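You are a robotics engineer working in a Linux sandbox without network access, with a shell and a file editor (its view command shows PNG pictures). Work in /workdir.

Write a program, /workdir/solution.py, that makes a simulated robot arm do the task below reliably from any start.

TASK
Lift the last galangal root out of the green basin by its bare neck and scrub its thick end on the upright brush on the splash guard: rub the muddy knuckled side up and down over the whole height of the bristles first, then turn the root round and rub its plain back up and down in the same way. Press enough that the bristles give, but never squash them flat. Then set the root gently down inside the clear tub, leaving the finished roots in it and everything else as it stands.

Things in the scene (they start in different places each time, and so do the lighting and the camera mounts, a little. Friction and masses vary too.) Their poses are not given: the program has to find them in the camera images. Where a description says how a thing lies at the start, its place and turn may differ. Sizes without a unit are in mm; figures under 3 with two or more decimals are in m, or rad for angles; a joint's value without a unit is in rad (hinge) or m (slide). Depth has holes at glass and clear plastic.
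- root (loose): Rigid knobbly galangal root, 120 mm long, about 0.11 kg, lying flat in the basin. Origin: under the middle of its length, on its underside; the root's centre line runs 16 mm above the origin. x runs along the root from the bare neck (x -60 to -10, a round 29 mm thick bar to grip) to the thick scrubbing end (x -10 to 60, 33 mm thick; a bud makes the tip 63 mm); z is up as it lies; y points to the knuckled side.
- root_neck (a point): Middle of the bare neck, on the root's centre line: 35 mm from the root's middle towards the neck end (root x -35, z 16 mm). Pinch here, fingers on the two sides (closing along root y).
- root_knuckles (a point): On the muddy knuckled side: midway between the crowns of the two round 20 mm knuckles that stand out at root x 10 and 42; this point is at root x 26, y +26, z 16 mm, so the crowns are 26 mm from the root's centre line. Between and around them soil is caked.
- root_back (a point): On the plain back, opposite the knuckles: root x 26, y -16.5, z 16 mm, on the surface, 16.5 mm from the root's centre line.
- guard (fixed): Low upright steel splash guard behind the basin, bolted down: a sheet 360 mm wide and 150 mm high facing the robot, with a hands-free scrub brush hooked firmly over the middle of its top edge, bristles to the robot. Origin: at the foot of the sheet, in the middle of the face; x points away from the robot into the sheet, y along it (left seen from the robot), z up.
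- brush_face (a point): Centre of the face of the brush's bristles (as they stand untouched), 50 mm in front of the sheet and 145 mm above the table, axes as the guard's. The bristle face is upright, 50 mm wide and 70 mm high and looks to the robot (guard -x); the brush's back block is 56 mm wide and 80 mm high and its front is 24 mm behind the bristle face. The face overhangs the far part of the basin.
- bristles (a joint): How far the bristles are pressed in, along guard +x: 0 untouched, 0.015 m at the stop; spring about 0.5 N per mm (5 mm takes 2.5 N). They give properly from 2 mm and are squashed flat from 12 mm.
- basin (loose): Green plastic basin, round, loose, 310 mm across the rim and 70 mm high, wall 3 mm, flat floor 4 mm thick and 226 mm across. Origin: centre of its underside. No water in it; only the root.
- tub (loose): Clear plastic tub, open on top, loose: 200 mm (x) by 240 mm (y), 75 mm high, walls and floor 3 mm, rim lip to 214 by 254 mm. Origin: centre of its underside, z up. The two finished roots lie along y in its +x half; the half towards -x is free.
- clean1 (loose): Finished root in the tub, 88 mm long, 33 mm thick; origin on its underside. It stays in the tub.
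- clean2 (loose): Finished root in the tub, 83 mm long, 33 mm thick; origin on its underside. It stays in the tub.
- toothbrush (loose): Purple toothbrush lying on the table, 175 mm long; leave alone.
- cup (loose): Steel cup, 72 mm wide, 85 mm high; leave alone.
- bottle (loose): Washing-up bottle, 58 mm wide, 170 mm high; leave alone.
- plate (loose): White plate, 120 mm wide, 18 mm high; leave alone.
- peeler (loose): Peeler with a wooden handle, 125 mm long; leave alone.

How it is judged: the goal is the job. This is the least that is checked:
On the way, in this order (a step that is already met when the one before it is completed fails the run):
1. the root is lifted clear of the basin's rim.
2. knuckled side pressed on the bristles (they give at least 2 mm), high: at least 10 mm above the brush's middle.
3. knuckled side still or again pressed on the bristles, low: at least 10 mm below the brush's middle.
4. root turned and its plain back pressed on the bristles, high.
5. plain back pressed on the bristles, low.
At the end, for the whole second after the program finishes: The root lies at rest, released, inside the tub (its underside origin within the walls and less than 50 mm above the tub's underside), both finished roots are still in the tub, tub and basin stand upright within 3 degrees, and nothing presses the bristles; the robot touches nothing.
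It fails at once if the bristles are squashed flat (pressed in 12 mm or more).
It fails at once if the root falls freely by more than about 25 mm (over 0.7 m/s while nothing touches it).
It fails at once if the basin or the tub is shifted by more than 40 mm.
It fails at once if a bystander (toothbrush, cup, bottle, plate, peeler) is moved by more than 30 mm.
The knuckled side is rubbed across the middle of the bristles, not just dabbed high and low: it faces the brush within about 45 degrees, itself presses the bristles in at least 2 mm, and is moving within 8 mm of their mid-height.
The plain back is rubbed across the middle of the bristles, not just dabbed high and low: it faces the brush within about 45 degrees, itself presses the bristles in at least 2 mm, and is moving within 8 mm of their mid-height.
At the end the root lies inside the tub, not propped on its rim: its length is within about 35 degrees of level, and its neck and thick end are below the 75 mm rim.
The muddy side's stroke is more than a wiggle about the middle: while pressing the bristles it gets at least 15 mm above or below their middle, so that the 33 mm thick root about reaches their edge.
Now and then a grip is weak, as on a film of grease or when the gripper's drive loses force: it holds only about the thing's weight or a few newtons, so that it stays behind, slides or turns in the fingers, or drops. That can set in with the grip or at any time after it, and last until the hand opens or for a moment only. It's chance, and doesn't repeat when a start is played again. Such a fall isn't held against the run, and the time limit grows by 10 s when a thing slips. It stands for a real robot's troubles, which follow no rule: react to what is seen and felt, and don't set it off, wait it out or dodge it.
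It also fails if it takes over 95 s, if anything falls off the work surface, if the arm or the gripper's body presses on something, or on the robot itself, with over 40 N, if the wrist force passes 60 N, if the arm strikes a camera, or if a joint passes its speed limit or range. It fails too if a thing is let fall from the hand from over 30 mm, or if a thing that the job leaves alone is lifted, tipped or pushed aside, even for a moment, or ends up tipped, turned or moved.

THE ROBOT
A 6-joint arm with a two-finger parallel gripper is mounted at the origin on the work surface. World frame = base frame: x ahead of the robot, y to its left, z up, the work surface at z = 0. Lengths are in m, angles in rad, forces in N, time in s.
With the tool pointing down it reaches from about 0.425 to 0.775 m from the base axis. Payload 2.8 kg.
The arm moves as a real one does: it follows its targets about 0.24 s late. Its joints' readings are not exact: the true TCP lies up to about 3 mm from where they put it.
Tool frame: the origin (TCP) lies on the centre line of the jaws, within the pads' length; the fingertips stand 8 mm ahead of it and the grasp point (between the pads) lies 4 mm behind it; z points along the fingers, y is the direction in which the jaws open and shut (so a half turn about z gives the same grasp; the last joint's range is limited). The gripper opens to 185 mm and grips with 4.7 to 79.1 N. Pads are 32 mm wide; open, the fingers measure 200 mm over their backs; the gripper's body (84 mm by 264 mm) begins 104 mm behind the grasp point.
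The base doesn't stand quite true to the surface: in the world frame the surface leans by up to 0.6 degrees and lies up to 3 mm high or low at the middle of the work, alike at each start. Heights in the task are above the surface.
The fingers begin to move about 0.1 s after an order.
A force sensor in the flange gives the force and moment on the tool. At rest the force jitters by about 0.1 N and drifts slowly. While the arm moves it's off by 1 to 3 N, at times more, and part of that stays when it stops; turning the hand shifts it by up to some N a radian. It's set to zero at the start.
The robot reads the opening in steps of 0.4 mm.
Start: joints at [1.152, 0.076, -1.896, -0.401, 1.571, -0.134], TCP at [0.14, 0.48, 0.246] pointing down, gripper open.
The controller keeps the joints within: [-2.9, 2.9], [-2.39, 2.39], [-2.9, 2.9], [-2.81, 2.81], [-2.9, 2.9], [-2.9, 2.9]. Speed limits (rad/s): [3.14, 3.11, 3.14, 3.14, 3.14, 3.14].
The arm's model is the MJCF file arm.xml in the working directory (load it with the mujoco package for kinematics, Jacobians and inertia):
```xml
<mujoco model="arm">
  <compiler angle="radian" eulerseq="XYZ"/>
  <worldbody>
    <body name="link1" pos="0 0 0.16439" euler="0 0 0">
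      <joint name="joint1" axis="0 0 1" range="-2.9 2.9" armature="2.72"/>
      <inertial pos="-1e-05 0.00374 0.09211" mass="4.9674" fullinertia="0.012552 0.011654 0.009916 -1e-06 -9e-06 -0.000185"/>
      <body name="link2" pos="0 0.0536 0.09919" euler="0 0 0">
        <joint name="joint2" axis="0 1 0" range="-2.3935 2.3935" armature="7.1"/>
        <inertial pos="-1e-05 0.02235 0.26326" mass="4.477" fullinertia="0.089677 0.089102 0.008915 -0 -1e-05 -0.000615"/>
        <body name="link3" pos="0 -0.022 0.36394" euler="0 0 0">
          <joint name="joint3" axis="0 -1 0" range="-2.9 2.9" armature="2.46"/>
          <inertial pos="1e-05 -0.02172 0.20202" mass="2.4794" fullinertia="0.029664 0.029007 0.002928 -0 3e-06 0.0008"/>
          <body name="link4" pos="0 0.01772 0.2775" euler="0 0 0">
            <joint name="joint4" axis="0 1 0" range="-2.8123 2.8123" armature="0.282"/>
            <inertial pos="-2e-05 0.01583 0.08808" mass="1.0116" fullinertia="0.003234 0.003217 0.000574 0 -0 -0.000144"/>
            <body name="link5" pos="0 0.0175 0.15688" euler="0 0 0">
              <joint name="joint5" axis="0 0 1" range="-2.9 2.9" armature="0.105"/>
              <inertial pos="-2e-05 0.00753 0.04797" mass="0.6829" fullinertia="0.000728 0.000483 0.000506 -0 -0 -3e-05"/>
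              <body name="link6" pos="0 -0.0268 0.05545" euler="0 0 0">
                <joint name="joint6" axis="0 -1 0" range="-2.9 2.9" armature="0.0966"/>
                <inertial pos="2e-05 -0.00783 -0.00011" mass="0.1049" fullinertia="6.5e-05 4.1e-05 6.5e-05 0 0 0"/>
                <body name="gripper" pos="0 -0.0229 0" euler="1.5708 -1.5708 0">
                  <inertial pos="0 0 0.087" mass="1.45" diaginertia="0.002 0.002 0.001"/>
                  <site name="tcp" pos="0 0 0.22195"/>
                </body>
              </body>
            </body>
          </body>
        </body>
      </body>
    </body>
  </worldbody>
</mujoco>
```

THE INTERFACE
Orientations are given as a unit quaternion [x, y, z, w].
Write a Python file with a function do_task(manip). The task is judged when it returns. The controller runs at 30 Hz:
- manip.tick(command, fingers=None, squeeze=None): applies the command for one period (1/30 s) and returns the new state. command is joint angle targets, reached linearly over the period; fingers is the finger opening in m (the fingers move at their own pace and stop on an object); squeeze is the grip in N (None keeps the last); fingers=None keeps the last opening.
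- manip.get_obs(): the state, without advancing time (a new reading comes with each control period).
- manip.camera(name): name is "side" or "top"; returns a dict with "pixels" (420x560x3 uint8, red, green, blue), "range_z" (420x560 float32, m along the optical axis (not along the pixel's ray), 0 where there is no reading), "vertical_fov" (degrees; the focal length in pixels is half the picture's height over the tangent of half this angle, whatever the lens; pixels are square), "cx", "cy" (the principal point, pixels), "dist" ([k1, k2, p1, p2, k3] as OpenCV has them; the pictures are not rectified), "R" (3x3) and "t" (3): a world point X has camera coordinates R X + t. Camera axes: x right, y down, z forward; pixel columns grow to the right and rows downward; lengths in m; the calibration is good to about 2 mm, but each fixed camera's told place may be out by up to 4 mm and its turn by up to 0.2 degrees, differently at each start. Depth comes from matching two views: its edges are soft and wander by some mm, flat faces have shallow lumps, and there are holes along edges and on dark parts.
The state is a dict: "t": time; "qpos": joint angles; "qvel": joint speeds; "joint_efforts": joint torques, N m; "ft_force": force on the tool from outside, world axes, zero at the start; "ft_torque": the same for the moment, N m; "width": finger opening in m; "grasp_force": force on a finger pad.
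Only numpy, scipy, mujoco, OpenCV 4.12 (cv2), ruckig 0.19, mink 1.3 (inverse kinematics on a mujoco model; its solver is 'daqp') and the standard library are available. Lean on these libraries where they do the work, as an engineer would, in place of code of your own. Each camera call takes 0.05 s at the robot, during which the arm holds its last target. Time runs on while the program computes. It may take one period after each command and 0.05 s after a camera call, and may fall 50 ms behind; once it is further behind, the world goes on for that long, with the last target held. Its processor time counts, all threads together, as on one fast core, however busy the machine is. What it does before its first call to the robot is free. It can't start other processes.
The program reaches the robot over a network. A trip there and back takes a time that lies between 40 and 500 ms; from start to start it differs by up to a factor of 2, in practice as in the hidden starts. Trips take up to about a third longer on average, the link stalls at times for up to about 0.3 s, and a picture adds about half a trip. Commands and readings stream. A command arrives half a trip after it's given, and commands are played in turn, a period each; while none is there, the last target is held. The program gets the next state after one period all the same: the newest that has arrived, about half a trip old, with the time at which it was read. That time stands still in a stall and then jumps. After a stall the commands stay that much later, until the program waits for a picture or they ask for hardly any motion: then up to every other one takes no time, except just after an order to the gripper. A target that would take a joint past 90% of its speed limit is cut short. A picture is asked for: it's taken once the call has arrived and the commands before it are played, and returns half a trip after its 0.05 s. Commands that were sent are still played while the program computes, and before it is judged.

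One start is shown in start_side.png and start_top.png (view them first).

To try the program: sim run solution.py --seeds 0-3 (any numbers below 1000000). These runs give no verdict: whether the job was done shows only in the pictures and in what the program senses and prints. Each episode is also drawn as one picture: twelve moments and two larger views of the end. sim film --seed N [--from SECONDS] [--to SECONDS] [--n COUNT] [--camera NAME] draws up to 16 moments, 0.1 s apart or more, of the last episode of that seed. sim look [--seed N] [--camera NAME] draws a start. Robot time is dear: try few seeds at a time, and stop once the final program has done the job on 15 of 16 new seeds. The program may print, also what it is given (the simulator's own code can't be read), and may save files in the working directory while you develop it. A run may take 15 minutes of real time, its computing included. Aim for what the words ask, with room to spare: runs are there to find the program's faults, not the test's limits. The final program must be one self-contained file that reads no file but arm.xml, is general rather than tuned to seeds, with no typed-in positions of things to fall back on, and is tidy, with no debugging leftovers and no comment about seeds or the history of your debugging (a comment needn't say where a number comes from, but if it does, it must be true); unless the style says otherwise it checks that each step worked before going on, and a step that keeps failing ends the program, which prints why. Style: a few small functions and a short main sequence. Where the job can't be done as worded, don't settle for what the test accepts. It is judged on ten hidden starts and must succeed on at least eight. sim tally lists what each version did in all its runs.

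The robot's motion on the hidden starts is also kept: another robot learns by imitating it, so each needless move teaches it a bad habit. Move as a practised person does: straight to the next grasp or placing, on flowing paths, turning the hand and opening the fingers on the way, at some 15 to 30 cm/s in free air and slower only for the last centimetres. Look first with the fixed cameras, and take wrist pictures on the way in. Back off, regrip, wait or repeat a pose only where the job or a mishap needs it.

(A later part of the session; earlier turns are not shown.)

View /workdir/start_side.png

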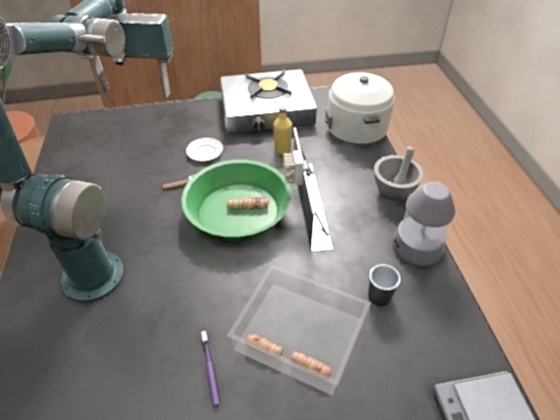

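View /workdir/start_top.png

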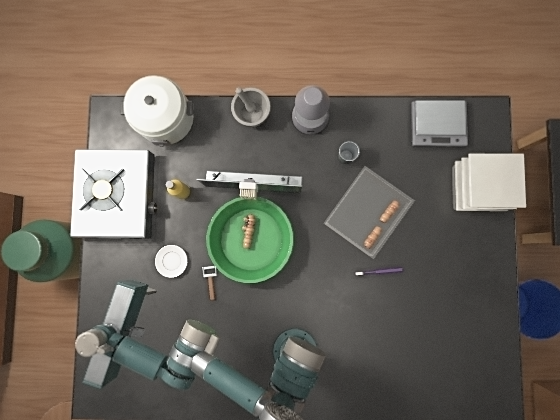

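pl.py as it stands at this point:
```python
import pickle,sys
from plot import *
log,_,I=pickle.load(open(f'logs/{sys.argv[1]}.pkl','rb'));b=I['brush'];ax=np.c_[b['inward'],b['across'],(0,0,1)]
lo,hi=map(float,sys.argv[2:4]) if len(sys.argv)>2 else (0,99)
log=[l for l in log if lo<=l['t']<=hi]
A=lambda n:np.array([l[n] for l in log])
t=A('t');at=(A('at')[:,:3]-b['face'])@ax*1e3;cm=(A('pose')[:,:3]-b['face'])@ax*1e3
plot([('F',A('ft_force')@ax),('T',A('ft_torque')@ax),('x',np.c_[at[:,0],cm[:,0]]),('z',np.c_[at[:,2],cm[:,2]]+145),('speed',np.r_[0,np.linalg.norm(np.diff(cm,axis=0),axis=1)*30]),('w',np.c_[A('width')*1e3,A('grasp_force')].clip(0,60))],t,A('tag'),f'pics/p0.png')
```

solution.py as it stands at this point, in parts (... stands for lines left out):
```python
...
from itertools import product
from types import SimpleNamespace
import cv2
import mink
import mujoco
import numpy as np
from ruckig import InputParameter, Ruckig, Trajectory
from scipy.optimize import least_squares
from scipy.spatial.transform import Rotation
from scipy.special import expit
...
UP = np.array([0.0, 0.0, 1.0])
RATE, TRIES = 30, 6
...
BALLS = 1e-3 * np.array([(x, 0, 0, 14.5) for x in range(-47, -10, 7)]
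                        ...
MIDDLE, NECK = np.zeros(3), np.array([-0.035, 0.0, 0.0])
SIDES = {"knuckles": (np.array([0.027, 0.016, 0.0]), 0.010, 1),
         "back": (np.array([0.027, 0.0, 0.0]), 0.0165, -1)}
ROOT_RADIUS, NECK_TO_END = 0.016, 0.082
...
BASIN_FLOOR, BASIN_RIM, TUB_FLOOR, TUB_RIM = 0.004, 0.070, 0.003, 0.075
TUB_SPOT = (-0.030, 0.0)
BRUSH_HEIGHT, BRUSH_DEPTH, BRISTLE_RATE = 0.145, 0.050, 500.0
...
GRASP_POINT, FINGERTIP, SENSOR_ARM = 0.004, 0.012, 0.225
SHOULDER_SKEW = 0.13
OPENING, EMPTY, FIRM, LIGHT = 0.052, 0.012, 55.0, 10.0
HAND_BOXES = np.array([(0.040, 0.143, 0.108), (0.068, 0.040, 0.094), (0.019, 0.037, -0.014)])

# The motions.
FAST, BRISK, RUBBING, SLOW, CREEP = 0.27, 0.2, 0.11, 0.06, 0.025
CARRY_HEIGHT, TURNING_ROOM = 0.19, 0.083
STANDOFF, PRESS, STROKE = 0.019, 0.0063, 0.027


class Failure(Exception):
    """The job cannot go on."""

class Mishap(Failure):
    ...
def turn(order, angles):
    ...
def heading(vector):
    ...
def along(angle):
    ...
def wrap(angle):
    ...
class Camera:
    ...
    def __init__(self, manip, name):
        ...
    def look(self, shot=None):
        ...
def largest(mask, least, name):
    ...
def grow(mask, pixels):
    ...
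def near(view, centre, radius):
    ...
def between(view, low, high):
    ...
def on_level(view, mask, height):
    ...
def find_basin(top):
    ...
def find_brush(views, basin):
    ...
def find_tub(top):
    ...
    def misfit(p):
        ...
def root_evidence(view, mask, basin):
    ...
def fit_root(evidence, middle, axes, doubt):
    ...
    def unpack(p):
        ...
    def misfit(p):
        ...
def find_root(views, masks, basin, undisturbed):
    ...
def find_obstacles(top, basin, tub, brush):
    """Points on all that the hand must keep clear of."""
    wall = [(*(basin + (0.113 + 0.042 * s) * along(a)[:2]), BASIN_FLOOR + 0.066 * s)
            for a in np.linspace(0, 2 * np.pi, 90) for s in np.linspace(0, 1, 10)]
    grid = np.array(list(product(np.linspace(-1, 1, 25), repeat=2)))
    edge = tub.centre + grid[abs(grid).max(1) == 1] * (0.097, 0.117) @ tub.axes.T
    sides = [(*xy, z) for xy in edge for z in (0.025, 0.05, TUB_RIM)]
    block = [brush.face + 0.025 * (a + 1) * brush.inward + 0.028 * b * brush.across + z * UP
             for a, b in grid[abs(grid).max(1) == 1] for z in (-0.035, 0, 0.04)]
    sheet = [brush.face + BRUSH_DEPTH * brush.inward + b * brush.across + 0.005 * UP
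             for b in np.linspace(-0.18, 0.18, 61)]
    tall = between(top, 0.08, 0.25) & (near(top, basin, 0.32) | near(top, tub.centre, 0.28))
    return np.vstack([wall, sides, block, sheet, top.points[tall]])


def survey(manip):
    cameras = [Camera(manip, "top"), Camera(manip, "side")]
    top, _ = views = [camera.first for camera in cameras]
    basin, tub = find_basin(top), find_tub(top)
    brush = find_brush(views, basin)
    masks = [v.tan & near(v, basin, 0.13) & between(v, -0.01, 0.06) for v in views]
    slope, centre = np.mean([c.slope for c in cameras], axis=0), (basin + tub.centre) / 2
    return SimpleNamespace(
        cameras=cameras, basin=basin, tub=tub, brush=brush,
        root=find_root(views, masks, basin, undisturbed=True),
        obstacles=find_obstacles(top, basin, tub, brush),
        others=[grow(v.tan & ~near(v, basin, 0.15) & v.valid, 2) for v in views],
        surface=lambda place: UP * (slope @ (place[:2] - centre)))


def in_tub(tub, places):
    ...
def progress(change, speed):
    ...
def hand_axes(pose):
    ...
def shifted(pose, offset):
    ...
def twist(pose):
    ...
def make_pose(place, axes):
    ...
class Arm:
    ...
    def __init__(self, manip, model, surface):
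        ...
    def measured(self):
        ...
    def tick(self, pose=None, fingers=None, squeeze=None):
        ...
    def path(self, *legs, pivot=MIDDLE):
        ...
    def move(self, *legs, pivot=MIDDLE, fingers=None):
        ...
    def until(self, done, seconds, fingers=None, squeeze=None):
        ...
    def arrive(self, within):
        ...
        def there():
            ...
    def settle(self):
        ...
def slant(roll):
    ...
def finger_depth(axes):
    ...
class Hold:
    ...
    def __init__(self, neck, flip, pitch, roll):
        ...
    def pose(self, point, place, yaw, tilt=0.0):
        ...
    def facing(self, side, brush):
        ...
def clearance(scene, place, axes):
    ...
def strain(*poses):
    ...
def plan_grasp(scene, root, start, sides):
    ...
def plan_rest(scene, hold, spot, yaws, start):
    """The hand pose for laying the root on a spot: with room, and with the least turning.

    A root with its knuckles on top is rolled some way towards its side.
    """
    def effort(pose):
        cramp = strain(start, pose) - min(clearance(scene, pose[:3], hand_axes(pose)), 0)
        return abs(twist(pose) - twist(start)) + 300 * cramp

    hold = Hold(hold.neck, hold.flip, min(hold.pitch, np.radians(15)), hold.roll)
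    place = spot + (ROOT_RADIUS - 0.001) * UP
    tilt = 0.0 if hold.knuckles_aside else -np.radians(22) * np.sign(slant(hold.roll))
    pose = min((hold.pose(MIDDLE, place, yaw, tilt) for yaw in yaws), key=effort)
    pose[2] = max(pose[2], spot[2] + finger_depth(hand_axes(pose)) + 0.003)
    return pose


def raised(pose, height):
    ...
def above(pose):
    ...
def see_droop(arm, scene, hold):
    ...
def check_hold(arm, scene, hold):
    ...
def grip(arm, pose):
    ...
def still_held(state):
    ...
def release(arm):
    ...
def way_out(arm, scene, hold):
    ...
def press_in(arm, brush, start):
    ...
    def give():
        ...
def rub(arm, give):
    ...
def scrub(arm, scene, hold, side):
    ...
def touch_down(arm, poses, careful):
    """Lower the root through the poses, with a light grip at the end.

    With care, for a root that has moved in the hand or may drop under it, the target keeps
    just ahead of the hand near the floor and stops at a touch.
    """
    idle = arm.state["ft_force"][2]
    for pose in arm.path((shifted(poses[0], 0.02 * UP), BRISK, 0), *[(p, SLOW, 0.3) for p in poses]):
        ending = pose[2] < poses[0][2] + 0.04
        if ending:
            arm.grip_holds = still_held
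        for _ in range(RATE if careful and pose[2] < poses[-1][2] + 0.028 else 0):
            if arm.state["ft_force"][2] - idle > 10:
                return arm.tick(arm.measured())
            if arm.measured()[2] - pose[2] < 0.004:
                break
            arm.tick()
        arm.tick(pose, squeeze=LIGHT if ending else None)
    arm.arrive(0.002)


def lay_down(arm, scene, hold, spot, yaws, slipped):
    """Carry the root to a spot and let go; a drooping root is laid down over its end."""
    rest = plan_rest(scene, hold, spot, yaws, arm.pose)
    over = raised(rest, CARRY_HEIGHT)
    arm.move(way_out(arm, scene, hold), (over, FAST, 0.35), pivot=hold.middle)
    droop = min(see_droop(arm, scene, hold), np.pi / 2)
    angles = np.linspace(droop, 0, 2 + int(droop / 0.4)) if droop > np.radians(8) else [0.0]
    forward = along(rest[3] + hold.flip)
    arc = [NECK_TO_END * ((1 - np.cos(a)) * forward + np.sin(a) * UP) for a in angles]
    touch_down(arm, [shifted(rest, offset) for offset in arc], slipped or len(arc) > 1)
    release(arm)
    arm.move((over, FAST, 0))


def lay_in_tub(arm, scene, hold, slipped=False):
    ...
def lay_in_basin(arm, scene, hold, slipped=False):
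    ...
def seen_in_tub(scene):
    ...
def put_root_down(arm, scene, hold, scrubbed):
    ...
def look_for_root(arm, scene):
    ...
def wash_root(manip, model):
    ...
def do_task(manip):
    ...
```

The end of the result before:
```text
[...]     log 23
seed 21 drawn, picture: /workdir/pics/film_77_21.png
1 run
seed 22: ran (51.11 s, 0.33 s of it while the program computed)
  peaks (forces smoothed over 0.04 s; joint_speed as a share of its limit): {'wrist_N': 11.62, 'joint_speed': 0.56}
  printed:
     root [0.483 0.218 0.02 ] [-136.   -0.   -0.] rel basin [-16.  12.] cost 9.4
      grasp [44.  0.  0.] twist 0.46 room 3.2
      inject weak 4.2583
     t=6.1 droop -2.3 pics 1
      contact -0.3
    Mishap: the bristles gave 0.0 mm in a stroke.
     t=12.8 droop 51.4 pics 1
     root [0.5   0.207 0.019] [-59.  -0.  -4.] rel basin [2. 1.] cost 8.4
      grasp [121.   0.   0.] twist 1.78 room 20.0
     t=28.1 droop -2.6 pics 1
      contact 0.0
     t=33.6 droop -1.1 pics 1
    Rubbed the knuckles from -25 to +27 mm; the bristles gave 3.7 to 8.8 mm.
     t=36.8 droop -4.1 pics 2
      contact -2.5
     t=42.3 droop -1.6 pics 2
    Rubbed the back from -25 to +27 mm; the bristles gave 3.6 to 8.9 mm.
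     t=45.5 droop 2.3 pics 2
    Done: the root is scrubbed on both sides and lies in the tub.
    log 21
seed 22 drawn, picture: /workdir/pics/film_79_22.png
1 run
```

```bash
cd /workdir; python pl.py 22 7 21; cp pics/p0.png pics/p1.png; python pl.py 23 17 28; python -c "
import cv2,numpy as np
cv2.imwrite('pics/p0.png',cv2.resize(np.hstack([cv2.imread('pics/p1.png'),cv2.imread('pics/p0.png')]),None,fx=.55,fy=.8,interpolation=cv2.INTER_AREA))"
```

View /workdir/pics/p0.png

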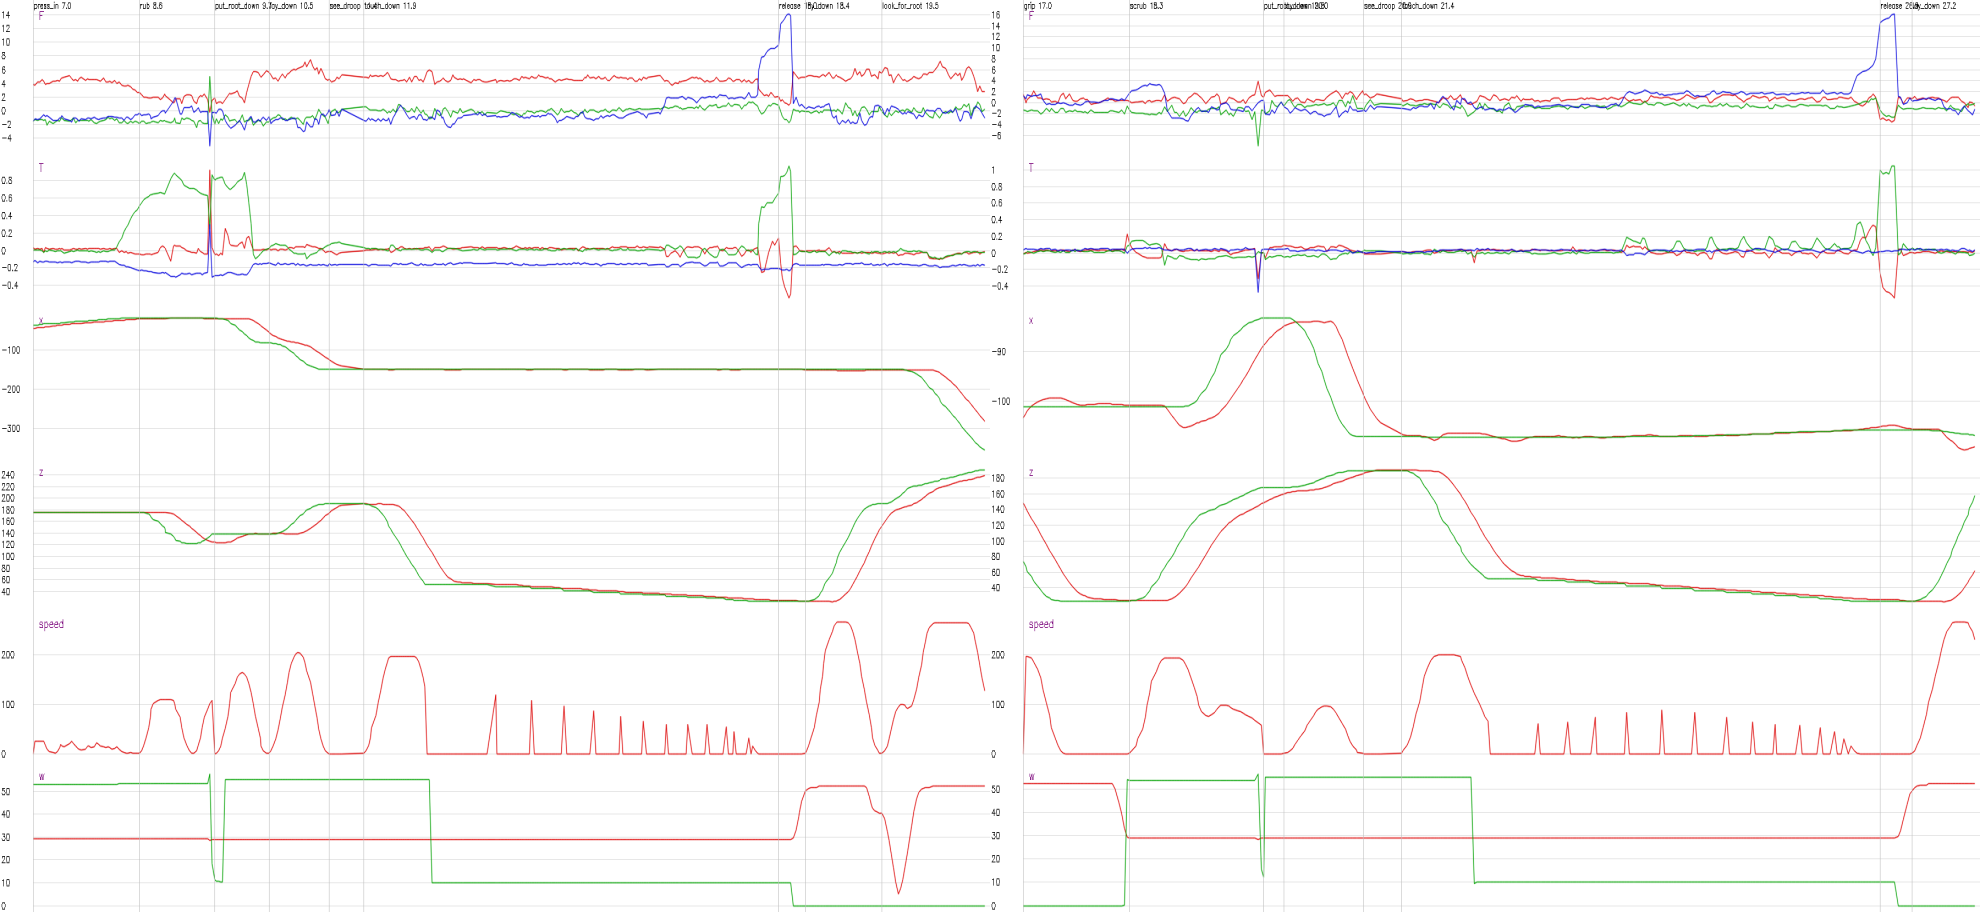

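```bash
cd /workdir; python - <<'E'
s=open('solution.py').read()
def R(a,b):
    global s
    assert s.count(a)==1,a
    s=s.replace(a,b)
a=s.index("    idle = arm.state[\"ft_force\"][2]");b=s.index("    arm.arrive(0.002)")
s=s[:a]+'''    idle, guard = arm.state["ft_force"][2], poses[-1][2] + 0.028
    legs = [(shifted(poses[0], 0.02 * UP), BRISK, 0)] + [(pose, SLOW, 0.3) for pose in poses]
    for pose in arm.path(*legs):
        ending = pose[2] < poses[0][2] + 0.04
        if ending:
            arm.grip_holds = still_held
        for _ in range(RATE if careful and pose[2] < guard else 0):
            if arm.state["ft_force"][2] - idle > 10:
                return arm.tick(arm.measured())
            too_far = min(arm.measured()[2] - 0.005, guard) - pose[2]
            if too_far <= 0:
                break
            arm.tick(shifted(pose, too_far * UP))
        arm.tick(pose, squeeze=LIGHT if ending else None)
'''+s[b:]
R("min(hold.pitch, np.radians(15))","min(hold.pitch, RESTING_LEAN)")
R("CARRY_HEIGHT, TURNING_ROOM = 0.19, 0.083","CARRY_HEIGHT, TURNING_ROOM, RESTING_LEAN = 0.19, 0.083, np.radians(15)")
R("    touch_down(arm, [shifted(rest, offset) for offset in arc], slipped or len(arc) > 1)","""    slipped |= abs(droop - max(hold.pitch - RESTING_LEAN, 0)) > np.radians(10)
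    touch_down(arm, [shifted(rest, offset) for offset in arc], careful=slipped)""")
open('solution.py','w').write(s)
E
awk 'length>100{print FILENAME": "FNR}' solution.py; sed -n '1,60p;290,800p' solution.py
```

```text
solution.py: 400
"""Scrub the galangal root on the brush, knuckles first, and lay it in the tub.

Heights are measured from the work surface. A hand pose is (x, y, z, yaw, pitch, roll) of the
grasp point, with the hand's z towards the wrist and its y across the jaws.
"""
from itertools import product
from types import SimpleNamespace

import cv2
import mink
import mujoco
import numpy as np
from ruckig import InputParameter, Ruckig, Trajectory
from scipy.optimize import least_squares
from scipy.spatial.transform import Rotation
from scipy.special import expit

cv2.setNumThreads(1)
UP = np.array([0.0, 0.0, 1.0])
RATE, TRIES = 30, 6

# The root, from the middle of its centre line. BALLS (x, y, z, radius) fill its outline;
# each of SIDES is the centre and radius of what meets the bristles, and its sign along y.
BALLS = 1e-3 * np.array([(x, 0, 0, 14.5) for x in range(-47, -10, 7)]
                        + [(x, 0, 0, 16.5) for x in range(2, 46, 7)]
                        + [(53, 0, 0, 10), (10, 19, 0, 6), (42, 19, 0, 6)])
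MIDDLE, NECK = np.zeros(3), np.array([-0.035, 0.0, 0.0])
SIDES = {"knuckles": (np.array([0.027, 0.016, 0.0]), 0.010, 1),
         "back": (np.array([0.027, 0.0, 0.0]), 0.0165, -1)}
ROOT_RADIUS, NECK_TO_END = 0.016, 0.082

# The basin, the tub and the brush.
BASIN_FLOOR, BASIN_RIM, TUB_FLOOR, TUB_RIM = 0.004, 0.070, 0.003, 0.075
TUB_SPOT = (-0.030, 0.0)
BRUSH_HEIGHT, BRUSH_DEPTH, BRISTLE_RATE = 0.145, 0.050, 500.0

# The hand. HAND_BOXES (half length, half width, bottom) hold its body, its bracket and its
# open fingers, each with a margin.
GRASP_POINT, FINGERTIP, SENSOR_ARM = 0.004, 0.012, 0.225
SHOULDER_SKEW = 0.13
OPENING, EMPTY, FIRM, LIGHT = 0.052, 0.012, 55.0, 10.0
HAND_BOXES = np.array([(0.040, 0.143, 0.108), (0.068, 0.040, 0.094), (0.019, 0.037, -0.014)])

# The motions.
FAST, BRISK, RUBBING, SLOW, CREEP = 0.27, 0.2, 0.11, 0.06, 0.025
CARRY_HEIGHT, TURNING_ROOM, RESTING_LEAN = 0.19, 0.083, np.radians(15)
STANDOFF, PRESS, STROKE = 0.019, 0.0063, 0.027


class Failure(Exception):
    """The job cannot go on."""


class Mishap(Failure):
    """A step went wrong and can be tried again."""


def turn(order, angles):
    return Rotation.from_euler(order, angles).as_matrix()


def in_tub(tub, places):
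    return (abs((places[..., :2] - tub.centre) @ tub.axes) < (0.097, 0.117)).all(-1)


# ------------------------------------------------------------------------------ moving

def progress(change, speed):
    """A jerk-limited ramp from 0 to 1 for a change of pose, one value per control period."""
    length, angle = np.linalg.norm(change[:3]), np.linalg.norm(change[3:])
    ask, ramp = InputParameter(1), Trajectory(1)
    ask.target_position = [1.0]
    ask.max_velocity = [1 / max(length / speed, angle / 1.9, 1e-3)]
    ask.max_acceleration = [1 / max(length / 0.8, angle / 5.0, 1e-3)]
    ask.max_jerk = [6 * ask.max_acceleration[0]]
    Ruckig(1).calculate(ask, ramp)
    times = np.linspace(0, ramp.duration, int(ramp.duration * RATE) + 2)[1:]
    return np.array([ramp.at_time(t)[0][0] for t in times])


def hand_axes(pose):
    return turn("ZYX", pose[3:])


def shifted(pose, offset):
    return pose + np.r_[offset, 0, 0, 0]


def twist(pose):
    """Roughly how far the last joint is from the middle of its range."""
    return pose[3] - heading(pose) + SHOULDER_SKEW


def make_pose(place, axes):
    """A hand pose, its yaw wound to lie within the last joint's range."""
    pose = np.r_[place, Rotation.from_matrix(axes).as_euler("ZYX")]
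    pose[3] += wrap(twist(pose)) - twist(pose)
    return pose


class Arm:
    """Streams hand poses to the robot, and watches the grip and the wrist force meanwhile."""

    def __init__(self, manip, model, surface):
        self.manip, self.surface = manip, surface
        self.goal, self.actual = mink.Configuration(model), mink.Configuration(model)
        self.task = mink.FrameTask("tcp", "site", position_cost=1.0, orientation_cost=0.3)
        self.limits = [mink.ConfigurationLimit(model)]
        self.state = manip.get_obs()
        self.goal.update(self.state["qpos"])
        self.pose = self.measured()
        self.grip_holds = None
        self.wary = True

    def measured(self):
        self.actual.update(self.state["qpos"])
        tcp = self.actual.get_transform_frame_to_world("tcp", "site")
        axes = tcp.rotation().as_matrix() @ turn("x", np.pi)
        place = tcp.translation() + GRASP_POINT * axes[:, 2]
        return make_pose(place - self.surface(place), axes)

    def tick(self, pose=None, fingers=None, squeeze=None):
        if pose is not None:
            self.pose, axes = pose, hand_axes(pose)
            self.task.set_target(mink.SE3.from_rotation_and_translation(
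                mink.SO3.from_matrix(axes @ turn("x", np.pi)),
                pose[:3] + self.surface(pose) - GRASP_POINT * axes[:, 2]))
            for _ in range(2):
                step = mink.solve_ik(self.goal, [self.task], 1.0, "daqp", 1e-8, limits=self.limits)
                self.goal.integrate_inplace(step, 1.0)
        state = self.state = self.manip.tick(self.goal.q, fingers, squeeze)
        if self.wary and np.linalg.norm(state["ft_force"]) > 38:
            self.pose = self.measured()
            raise Mishap("the hand ran into something")
        if self.grip_holds and not self.grip_holds(state):
            raise Mishap("the grip gave way")

    def path(self, *legs, pivot=MIDDLE):
        """Poses through legs of (pose, speed, seconds of overlap with the leg before).

        The hand turns about the pivot, a point in its own frame.
        """
        start = last = shifted(self.pose, hand_axes(self.pose) @ pivot)
        steps = np.zeros((0, 6))
        for pose, speed, overlap in legs:
            change = shifted(pose, hand_axes(pose) @ pivot) - last
            ramp = progress(change, speed)
            first = max(len(steps) - int(overlap * RATE), len(steps) - len(ramp), 0)
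            steps = np.pad(steps, ((0, first + len(ramp) - len(steps)), (0, 0)))
            steps[first:] += np.outer(np.diff(ramp, prepend=0), change)
            last = last + change
        for pose in start + np.cumsum(steps, axis=0):
            yield shifted(pose, -hand_axes(pose) @ pivot)

    def move(self, *legs, pivot=MIDDLE, fingers=None):
        for pose in self.path(*legs, pivot=pivot):
            self.tick(pose, fingers)

    def until(self, done, seconds, fingers=None, squeeze=None):
        """Hold the pose until done() is true, and say whether it was in time."""
        for _ in range(int(seconds * RATE)):
            self.tick(None, fingers, squeeze)
            if done():
                return True
        return False

    def arrive(self, within):
        """Wait until the hand is there, or has come to rest on something just short of it."""
        def there():
            resting = abs(self.state["qvel"]).max() < 0.015
            return np.linalg.norm((self.measured() - self.pose)[:3]) < (0.008 if resting else within)

        if not self.until(there, 2.0):
            raise Mishap("the hand did not get to its place")

    def settle(self):
        for _ in range(6):
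            self.tick()


def slant(roll):
    """How far a rolled root is from having its knuckles out to one side or the other."""
    return wrap(2 * roll) / 2


def finger_depth(axes):
    """How far the open fingers reach below the grasp point."""
    return abs(axes[2]) @ (0.016, OPENING / 2 + 0.008, FINGERTIP)


class Hold:
    """How the root sits in the hand: its neck's place and its turn, in the hand's frame."""

    def __init__(self, neck, flip, pitch, roll):
        self.neck, self.flip, self.pitch, self.roll = neck, flip, pitch, roll
        self.axes = turn("ZYX", [flip, pitch, roll])
        self.middle = neck - self.axes @ NECK
        self.knuckles_aside = abs(slant(roll)) < np.radians(28)

    def pose(self, point, place, yaw, tilt=0.0):
        """The hand pose that puts a point of the level root at a place."""
        root_axes = turn("ZYX", [yaw, 0, self.roll + tilt])
        axes = root_axes @ self.axes.T
        return make_pose(place - root_axes @ point - axes @ self.middle, axes)

    def facing(self, side, brush):
        """The root's heading when the given side faces the brush."""
        return brush.yaw - SIDES[side][2] * np.sign(np.cos(self.roll)) * np.pi / 2


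def clearance(scene, place, axes):
    """The room left around the hand, as it comes in along its own axis."""
    points = (scene.obstacles - place) @ axes
    points = points[(points[:, :2] ** 2).sum(1) < 0.17 ** 2]
    reach = np.c_[abs(points[:, :2]), -points[:, 2]]
    return min((reach - box * (1, 1, -1)).max(1).min(initial=0.02) for box in HAND_BOXES)


def strain(*poses):
    """How far the arm would fold or stretch beyond comfort on a way through the poses."""
    worst = 0.0
    for pose in np.vstack([np.linspace(a, b, 7) for a, b in zip(poses, poses[1:])] or poses):
        axis = hand_axes(pose)[:, 2]
        wrist = pose[:3] + 0.268 * axis
        outward = along(heading(wrist) - SHOULDER_SKEW)
        link = np.cross(np.cross(UP, outward), axis)
        joint4 = wrist - 0.212 * link / np.linalg.norm(link)
        span = np.hypot(joint4 @ outward, joint4[2] - 0.264)
        worst = max(worst, 0.2 - span, span - 0.61, (abs(twist(pose)) - 2.4) / 2)
    return worst


def plan_grasp(scene, root, start, sides):
    """The most upright grasp on the neck that clears all else, with the least turning."""
    neck = root.middle + root.axes @ NECK
    yaw, _, lie = Rotation.from_matrix(root.axes).as_euler("ZYX")
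    tilts = sorted(product(range(-15, 36, 5), range(-12, 13, 4), range(-12, 13, 6)),
                   key=lambda t: abs(t[0]) + 1.5 * abs(t[1]) + 2 * abs(t[2])
                   + 3 * max(abs(np.degrees(slant(lie)) - t[1]), 15))
    options = []
    for lean, roll, skew in np.radians(tilts):
        axes = turn("ZXY", [yaw + skew, roll, -lean])
        rise = max(finger_depth(axes) - 0.011, 0.004)
        place = neck + rise * turn("ZX", [yaw + skew, roll])[:, 2]
        cramp = min(strain(make_pose(place, axes @ turn("z", flip))) for flip in (0, np.pi))
        options.append((min(clearance(scene, place, axes), -cramp / 4), place, axes))
        if options[-1][0] >= 0:
            break
    room, place, axes = max(options, key=lambda option: option[0])
    if room < -0.012:
        raise Failure("the hand has no room to reach the root's neck")
    _, pitch, roll = Rotation.from_matrix(axes.T @ root.axes).as_euler("ZYX")
    brush, grasps = scene.brush, []
    hub = brush.face - TURNING_ROOM * brush.inward
    for flip in (0, np.pi):
        pose = make_pose(place, axes @ turn("z", flip))
        hold = Hold((neck - place) @ hand_axes(pose), flip, pitch, roll)
        way = [pose] + [hold.pose(MIDDLE, hub, hold.facing(side, brush)) for side in sides]
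        turning = abs(np.diff([twist(p) for p in way])).sum() + abs(twist(pose) - twist(start)) / 2
        grasps.append((turning + 300 * strain(*way), pose, hold))
    return min(grasps, key=lambda grasp: grasp[0])[1:]


def plan_rest(scene, hold, spot, yaws, start):
    """The hand pose for laying the root on a spot: with room, and with the least turning.

    A root with its knuckles on top is rolled some way towards its side.
    """
    def effort(pose):
        cramp = strain(start, pose) - min(clearance(scene, pose[:3], hand_axes(pose)), 0)
        return abs(twist(pose) - twist(start)) + 300 * cramp

    hold = Hold(hold.neck, hold.flip, min(hold.pitch, RESTING_LEAN), hold.roll)
    place = spot + (ROOT_RADIUS - 0.001) * UP
    tilt = 0.0 if hold.knuckles_aside else -np.radians(22) * np.sign(slant(hold.roll))
    pose = min((hold.pose(MIDDLE, place, yaw, tilt) for yaw in yaws), key=effort)
    pose[2] = max(pose[2], spot[2] + finger_depth(hand_axes(pose)) + 0.003)
    return pose


def raised(pose, height):
    """The pose drawn back along the fingers to a height."""
    axis = hand_axes(pose)[:, 2]
    return shifted(pose, axis * max(height - pose[2], 0) / axis[2])


def above(pose):
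    """The pose drawn back until the hand's body can swing over the brush and the bottle."""
    underside = abs(hand_axes(pose)[2]) @ (-0.028, -0.132, 0.116)
    return raised(pose, 0.25 - underside)


# ------------------------------------------------------------------------------ the job

def see_droop(arm, scene, hold):
    """How far the held root's thick end has sunk, as an angle about the jaws."""
    arm.settle()
    pose, ends = arm.pose, np.zeros((0, 3))
    neck = pose[:3] + hand_axes(pose) @ hold.neck
    for camera in scene.cameras[::-1]:
        view = camera.look()
        mask = view.tan & (view.redness > 0.06) & near(view, neck, 0.125)
        rays = view.rays[mask] / np.linalg.norm(view.rays[mask], axis=1)[:, None]
        points = view.points[mask] + 0.013 * rays - neck
        x, y, z = (points @ hand_axes(pose)).T
        mirrored_in_fingers = (abs(x) < 0.04) & (z > 0)
        thick_end = (abs(y) < 0.03) & (np.hypot(x, z) > 0.05) & ~mirrored_in_fingers
        ends = np.vstack([ends, points[thick_end] @ turn("z", pose[3] + hold.flip)])
        if len(ends) >= 45:
            break
    return np.median(np.arctan2(-ends[:, 2], ends[:, 0])) if len(ends) >= 20 else 0.0


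def check_hold(arm, scene, hold):
    droop = see_droop(arm, scene, hold)
    if abs(droop) > np.radians(15):
        raise Mishap(f"the root turned in the fingers by {np.degrees(droop):.0f} degrees")


def grip(arm, pose):
    arm.move((raised(above(pose), CARRY_HEIGHT), FAST, 0), (pose, BRISK, 0.55), fingers=OPENING)
    arm.arrive(0.004)
    for _ in range(2):
        firm = arm.until(lambda: arm.state["grasp_force"] > 0.8 * FIRM, 1.5, 0.0, FIRM)
        width = arm.state["width"]
        on_neck = 0.025 < width < 0.037
        if firm and on_neck:
            arm.grip_holds = lambda state: (abs(state["width"] - width) < 0.002
                                            and state["grasp_force"] > 0.4 * FIRM)
            return
        release(arm)
        if not on_neck:
            break
    raise Mishap("the fingers got no firm grip on the neck")


def still_held(state):
    return EMPTY < state["width"] < OPENING - 0.008


def release(arm):
    arm.grip_holds = None
    if not arm.until(lambda: arm.state["width"] > OPENING - 0.008, 2.0, OPENING):
        raise Failure("the fingers do not open")


def way_out(arm, scene, hold):
    """The first leg with the root in hand: up from where it lay, or back from the brush."""
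    if arm.pose[2] < 0.1:
        return above(arm.pose), BRISK, 0
    gap = (scene.brush.face - arm.pose[:3] - hand_axes(arm.pose) @ hold.middle)
    backing = max(TURNING_ROOM - gap @ scene.brush.inward, 0) * (np.linalg.norm(gap) < 0.15)
    return shifted(arm.pose, -backing * scene.brush.inward), BRISK, 0


def press_in(arm, brush, start):
    """Feel for the bristles and press them in; returns a gauge of how far they give.

    The wrist's moment is the measure, being much steadier than its force. Near the bristles
    the target stays within PRESS of the last reading, so that lag cannot squash them.
    """
    lever = SENSOR_ARM * hand_axes(start)[2, 2]
    idle, travel, settled = [], 0.0, 0

    def give():
        moment = arm.state["ft_torque"] @ brush.across - np.median(idle)
        return moment / lever / BRISTLE_RATE

    for _ in range(6 * RATE):
        reached = (arm.measured() - start)[:3] @ brush.inward
        if reached < 0.003 or not idle:
            idle.append(arm.state["ft_torque"] @ brush.across)
        pressed = give() if reached > 0.003 else 0.0
        aim = max(reached + PRESS - pressed, 0.012 if pressed < 0.001 else 0.0)
        travel += np.clip((aim - travel) / 2, -CREEP / RATE, CREEP / RATE)
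        if travel > STANDOFF + PRESS + 0.009:
            break
        arm.tick(shifted(start, travel * brush.inward))
        settled = settled + 1 if pressed > 0.4 * PRESS else 0
        if settled >= 4:
            return give
    raise Mishap("the root did not meet the bristles")


def rub(arm, give):
    """Two strokes down and up from the top, checking that the bristles give all the way."""
    high = arm.pose
    low = shifted(high, -2 * STROKE * UP)
    felt = []
    for pose in arm.path(*[(end, RUBBING, 0) for end in (low, high, low, high)]):
        arm.tick(pose)
        if not 0.001 < give() < 0.011:
            raise Mishap(f"the bristles gave {give() * 1000:.1f} mm in a stroke")
        felt.append((arm.measured()[2] - high[2] + STROKE, give()))
    heights, gives = np.transpose(felt)
    pressing = heights[gives > 0.0025]
    if min(pressing.max(initial=0), -pressing.min(initial=0)) < 0.019:
        raise Mishap("the strokes did not cover the bristles")
    return heights, gives


def scrub(arm, scene, hold, side):
    brush, (point, radius, _) = scene.brush, SIDES[side]
    point = point + (0.03 * max(-hold.pitch, 0), 0, 0)  # keeps leaning fingers off the bristles
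    place = brush.face - (radius + STANDOFF) * brush.inward + STROKE * UP
    start = hold.pose(point, place, hold.facing(side, brush))
    gap = (brush.face - start[:3] - hand_axes(start) @ hold.middle) @ brush.inward
    turned = shifted(start, (gap - TURNING_ROOM) * brush.inward)
    arm.move(way_out(arm, scene, hold), (turned, FAST, 0.42), (start, BRISK, 0.47),
             pivot=hold.middle)
    check_hold(arm, scene, hold)
    heights, gives = np.multiply(rub(arm, press_in(arm, brush, start)), 1000)
    check_hold(arm, scene, hold)
    print(f"Rubbed the {side} from {heights.min():+.0f} to {heights.max():+.0f} mm; "
          f"the bristles gave {gives.min():.1f} to {gives.max():.1f} mm.")


def touch_down(arm, poses, careful):
    """Lower the root through the poses, with a light grip at the end.

    With care, for a root that has moved in the hand or may drop under it, the target keeps
    just ahead of the hand near the floor and stops at a touch.
    """
    idle, guard = arm.state["ft_force"][2], poses[-1][2] + 0.028
    legs = [(shifted(poses[0], 0.02 * UP), BRISK, 0)] + [(pose, SLOW, 0.3) for pose in poses]
    for pose in arm.path(*legs):
        ending = pose[2] < poses[0][2] + 0.04
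        if ending:
            arm.grip_holds = still_held
        for _ in range(RATE if careful and pose[2] < guard else 0):
            if arm.state["ft_force"][2] - idle > 10:
                return arm.tick(arm.measured())
            too_far = min(arm.measured()[2] - 0.005, guard) - pose[2]
            if too_far <= 0:
                break
            arm.tick(shifted(pose, too_far * UP))
        arm.tick(pose, squeeze=LIGHT if ending else None)
    arm.arrive(0.002)


def lay_down(arm, scene, hold, spot, yaws, slipped):
    """Carry the root to a spot and let go; a drooping root is laid down over its end."""
    rest = plan_rest(scene, hold, spot, yaws, arm.pose)
    over = raised(rest, CARRY_HEIGHT)
    arm.move(way_out(arm, scene, hold), (over, FAST, 0.35), pivot=hold.middle)
    droop = min(see_droop(arm, scene, hold), np.pi / 2)
    angles = np.linspace(droop, 0, 2 + int(droop / 0.4)) if droop > np.radians(8) else [0.0]
    forward = along(rest[3] + hold.flip)
    arc = [NECK_TO_END * ((1 - np.cos(a)) * forward + np.sin(a) * UP) for a in angles]
    slipped |= abs(droop - max(hold.pitch - RESTING_LEAN, 0)) > np.radians(10)
    touch_down(arm, [shifted(rest, offset) for offset in arc], careful=slipped)
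    release(arm)
    arm.move((over, FAST, 0))


def lay_in_tub(arm, scene, hold, slipped=False):
    tub = scene.tub
    spot = np.r_[tub.centre + tub.axes @ TUB_SPOT, TUB_FLOOR]
    lay_down(arm, scene, hold, spot, tub.yaw + np.radians([90, -90]), slipped)


def lay_in_basin(arm, scene, hold, slipped=False):
    spot = np.r_[scene.basin, BASIN_FLOOR]
    lay_down(arm, scene, hold, spot, np.radians(range(0, 360, 30)), slipped)


def seen_in_tub(scene):
    """Whether the cameras show the root lying in the free half of the tub."""
    tub, lying = scene.tub, 0
    for camera, others in zip(scene.cameras[::-1], scene.others[::-1]):
        view = camera.look()
        if (view.tan & near(view, tub.centre, 0.16) & between(view, 0.06, 0.12)).sum() > 40:
            return False
        places = on_level(view, view.tan & ~others, TUB_FLOOR + ROOT_RADIUS)
        lying += (abs((places - tub.centre) @ tub.axes - TUB_SPOT) < (0.04, 0.1)).all(1).sum()
        if lying > 200:
            return True
    return False


def put_root_down(arm, scene, hold, scrubbed):
    """After a mishap, let go of a root that is at the floor, or lay down one that is not."""
    arm.grip_holds, arm.wary = None, False
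    arm.tick(shifted(arm.pose, max(arm.measured()[2] - arm.pose[2], 0) * UP))
    if arm.pose[2] < 0.045:
        release(arm)
    arm.move(way_out(arm, scene, hold))
    arm.grip_holds, arm.wary = still_held, True
    try:
        if still_held(arm.state):
            (lay_in_tub if scrubbed else lay_in_basin)(arm, scene, hold, slipped=True)
    except Mishap:
        if still_held(arm.state):
            raise
        arm.pose = arm.measured()
    arm.grip_holds = None


def look_for_root(arm, scene):
    """Take the empty hand out of the cameras' way and find the root, wherever it lies."""
    aside = np.r_[0.5 * along(heading(scene.basin) + 0.6)[:2], 0.25]
    pose = make_pose(aside, turn("z", heading(aside) + twist(arm.pose) - SHOULDER_SKEW))
    arm.move((raised(arm.pose, 0.22), FAST, 0), (pose, FAST, 0.35), fingers=OPENING)
    top, _ = views = [camera.look() for camera in scene.cameras]
    scene.basin = find_basin(top)
    scene.obstacles = find_obstacles(scene.cameras[0].first, scene.basin, scene.tub, scene.brush)
    fresh = [v.tan & ~old & between(v, 0, 0.12) for v, old in zip(views, scene.others)]
    centre = top.points[largest(fresh[0], 60, "root")].mean(0)
    masks = [mask & near(view, centre, 0.08) for view, mask in zip(views, fresh)]
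    return find_root(views, masks, scene.basin, undisturbed=False)


def wash_root(manip, model):
    scene = survey(manip)
    arm = Arm(manip, model, scene.surface)
    root, sides = scene.root, list(SIDES)
    for _ in range(TRIES):
        pose, hold = plan_grasp(scene, root, arm.pose, sides)
        try:
            grip(arm, pose)
            while sides and hold.knuckles_aside:
                scrub(arm, scene, hold, sides[0])
                sides.pop(0)
            (lay_in_basin if sides else lay_in_tub)(arm, scene, hold)
            if not sides and seen_in_tub(scene):
                return
        except Mishap as mishap:
            print(f"Mishap: {mishap}.")
            put_root_down(arm, scene, hold, not sides)
        root = look_for_root(arm, scene)
        ends = root.middle + BALLS[:, :3] @ root.axes.T
        if not sides and in_tub(scene.tub, ends).all() and ends[:, 2].max() < 0.055:
            return
    raise Failure(f"the job was not done in {TRIES} tries")


def do_task(manip):
    try:
        wash_root(manip, mujoco.MjModel.from_xml_path("arm.xml"))
        print("Done: the root is scrubbed on both sides and lies in the tub.")
    except Failure as failure:
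        print(f"Stopped: {failure}.")
```

```bash
cd /workdir; python - <<'E'
s=open('solution.py').read()
def R(a,b):
    global s
    assert s.count(a)==1,a
    s=s.replace(a,b)
R("""            resting = abs(self.state["qvel"]).max() < 0.015
            return np.linalg.norm((self.measured() - self.pose)[:3]) < (0.008 if resting else within)
""","""            error = np.linalg.norm((self.measured() - self.pose)[:3])
            return error < within or (error < 0.008 and abs(self.state["qvel"]).max() < 0.015)
""")
R("""    def settle(self):
""","""    def settle(self):
        \"\"\"Let the lagging arm catch up with its target.\"\"\"
""")
R("on_neck = 0.025 < width","on_neck = NECK_WIDTH - 0.002 < width")
R("""(abs(state["width"] - width) < 0.002
""","""(NECK_WIDTH - 0.002 < state["width"] < width + 0.002
""")
R('state["width"] > 0.025' if 'state["width"] > 0.025' in s else "ROOT_RADIUS, NECK_TO_END = 0.016, 0.082","ROOT_RADIUS, NECK_WIDTH, NECK_TO_END = 0.016, 0.029, 0.082")
R("""def in_tub(tub, places):
    return (abs((places[..., :2] - tub.centre) @ tub.axes) < (0.097, 0.117)).all(-1)
""","""def lies_in_tub(root, tub):
    balls = root.middle + BALLS[:, :3] @ root.axes.T
    inside = abs((balls[:, :2] - tub.centre) @ tub.axes) < TUB_INSIDE
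    return inside.all() and balls[:, 2].max() < TUB_RIM - 0.02
""")
R("""        ends = root.middle + BALLS[:, :3] @ root.axes.T
        if not sides and in_tub(scene.tub, ends).all() and ends[:, 2].max() < 0.055:
""","""        if not sides and lies_in_tub(root, scene.tub):
""")
R("* (0.097, 0.117) @","* TUB_INSIDE @")
R("TUB_SPOT = (-0.030, 0.0)","TUB_INSIDE, TUB_SPOT = (0.097, 0.117), (-0.030, 0.0)")
R("SHOULDER_SKEW = 0.13\n","")
R("# The motions.","""# The arm. SHOULDER_SKEW is about the angle by which its side offset turns the first joint.
SHOULDER_SKEW, SHOULDER_HEIGHT, WRIST_LINK, WRIST_TO_GRASP = 0.13, 0.264, 0.212, 0.268

# The motions.""")
R("0.268 * axis","WRIST_TO_GRASP * axis");R("0.212 * link","WRIST_LINK * link");R("joint4[2] - 0.264","joint4[2] - SHOULDER_HEIGHT")
R("gap = (scene.brush.face - arm.pose[:3] - hand_axes(arm.pose) @ hold.middle)","gap = scene.brush.face - arm.pose[:3] - hand_axes(arm.pose) @ hold.middle")
R("""def grip(arm, pose):
""","""def grip(arm, pose):
    \"\"\"Reach for the neck and pinch it; from then on the arm watches the grip.\"\"\"
""")
R("""def scrub(arm, scene, hold, side):
""","""def scrub(arm, scene, hold, side):
    \"\"\"Turn a side of the root to the brush and rub it, the root staying put in the hand.\"\"\"
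""")
R("""def survey(manip):
""","""def survey(manip):
    \"\"\"Find everything; others marks the root-coloured pixels that belong to other things.\"\"\"
""")
a=s.index("def plan_grasp");b=s.index("def plan_rest")
s=s[:a]+'''def plan_tilt(scene, root):
    """The hand's place and axes for the most upright pinch on the neck that clears all else."""
    neck = root.middle + root.axes @ NECK
    yaw, _, lie = Rotation.from_matrix(root.axes).as_euler("ZYX")
    tilts = sorted(product(range(-15, 36, 5), range(-12, 13, 4), range(-12, 13, 6)),
                   key=lambda t: abs(t[0]) + 1.5 * abs(t[1]) + 2 * abs(t[2])
                   + 3 * max(abs(np.degrees(slant(lie)) - t[1]), 15))
    options = []
    for lean, roll, skew in np.radians(tilts):
        axes = turn("ZXY", [yaw + skew, roll, -lean])
        rise = max(finger_depth(axes) - 0.011, 0.004)
        place = neck + rise * turn("ZX", [yaw + skew, roll])[:, 2]
        cramp = min(strain(make_pose(place, axes @ turn("z", flip))) for flip in (0, np.pi))
        options.append((min(clearance(scene, place, axes), -cramp / 4), place, axes))
        if options[-1][0] >= 0:
            break
    room, place, axes = max(options, key=lambda option: option[0])
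    if room < -0.012:
        raise Failure("the hand has no room to reach the root's neck")
    return place, axes


def plan_grasp(scene, root, start, sides):
    """The grasp pose and its hold, the way round that needs least turning for the sides left."""
    place, axes = plan_tilt(scene, root)
    _, pitch, roll = Rotation.from_matrix(axes.T @ root.axes).as_euler("ZYX")
    brush, grasps = scene.brush, []
    hub = brush.face - TURNING_ROOM * brush.inward
    for flip in (0, np.pi):
        pose = make_pose(place, axes @ turn("z", flip))
        hold = Hold((root.middle + root.axes @ NECK - place) @ hand_axes(pose), flip, pitch, roll)
        way = [pose] + [hold.pose(MIDDLE, hub, hold.facing(side, brush)) for side in sides]
        turning = abs(np.diff([twist(p) for p in way])).sum() + abs(twist(pose) - twist(start)) / 2
        grasps.append((turning + 300 * strain(*way), pose, hold))
    return min(grasps, key=lambda grasp: grasp[0])[1:]


'''+s[b:]
open('solution.py','w').write(s)
E
awk 'length>100{print FILENAME": "FNR}' solution.py
(cat solution.py devtail.py fault_drop.py; echo "WHERE,WHEN='lay_down',48") > dev.py; sim run dev.py --seeds 18 &
(cat solution.py devtail.py fault_drop.py; echo "WHERE,WHEN='scrub',3") > dev3.py; sim run dev3.py --seeds 21 >o3; wait; cat o3
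```

```text
seed 18: ran (45.77 s, 0.52 s of it while the program computed)
  peaks (forces smoothed over 0.04 s; joint_speed as a share of its limit): {'wrist_N': 6.31, 'joint_speed': 0.65}
  printed:
     root [0.436 0.293 0.02 ] [ 6. -0.  0.] rel basin [13. 41.] cost 13.8
      grasp [6. 0. 0.] twist -0.39 room 20.0
    Mishap: the grip gave way.
     root [0.435 0.296 0.02 ] [ 8. -0.  8.] rel basin [12. 45.] cost 13.3
      grasp [8. 0. 0.] twist -0.36 room 20.0
     t=13.9 droop 0.1 pics 1
      contact -0.2
     t=19.3 droop 3.1 pics 1
    Rubbed the knuckles from -25 to +27 mm; the bristles gave 4.0 to 8.7 mm.
     t=22.6 droop -5.9 pics 1
      contact -7.1
     t=27.6 droop -3.4 pics 1
    Rubbed the back from -25 to +27 mm; the bristles gave 3.5 to 8.8 mm.
      inject drop 29.3917
    Mishap: the grip gave way.
     root [ 0.469 -0.15   0.015] [-27.  -3. 170.] rel basin [  45. -401.] cost 35.1
      grasp [-27.   0.   0.] twist -0.05 room 20.0
     t=40.5 droop 6.4 pics 1
    Done: the root is scrubbed on both sides and lies in the tub.
    log 25
seed 18 drawn, picture: /workdir/pics/film_80_18.png
1 run
seed 21: ran (41.9 s, 0.36 s of it while the program computed)
  peaks (forces smoothed over 0.04 s; joint_speed as a share of its limit): {'wrist_N': 21.7, 'joint_speed': 0.56}
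  printed:
     root [0.495 0.189 0.02 ] [-171.    0.   -0.] rel basin [21. -8.] cost 13.4
      grasp [9. 0. 0.] twist -0.07 room 1.8
      inject drop 4.5167
    Mishap: the grip gave way.
     t=6.7 droop 13.5 pics 1
     root [0.472 0.2   0.02 ] [-179.   -1.   -0.] rel basin [-2.  4.] cost 14.7
      grasp [1. 0. 0.] twist -0.24 room 20.0
     t=19.9 droop -1.8 pics 1
      contact -4.4
     t=24.9 droop 0.2 pics 1
    Rubbed the knuckles from -25 to +27 mm; the bristles gave 3.9 to 8.9 mm.
     t=28.2 droop -5.3 pics 1
      contact -2.0
     t=33.3 droop -2.5 pics 1
    Rubbed the back from -25 to +27 mm; the bristles gave 4.0 to 9.4 mm.
     t=36.5 droop 2.0 pics 2
    Done: the root is scrubbed on both sides and lies in the tub.
    log 24
seed 21 drawn, picture: /workdir/pics/film_81_21.png
1 run
```

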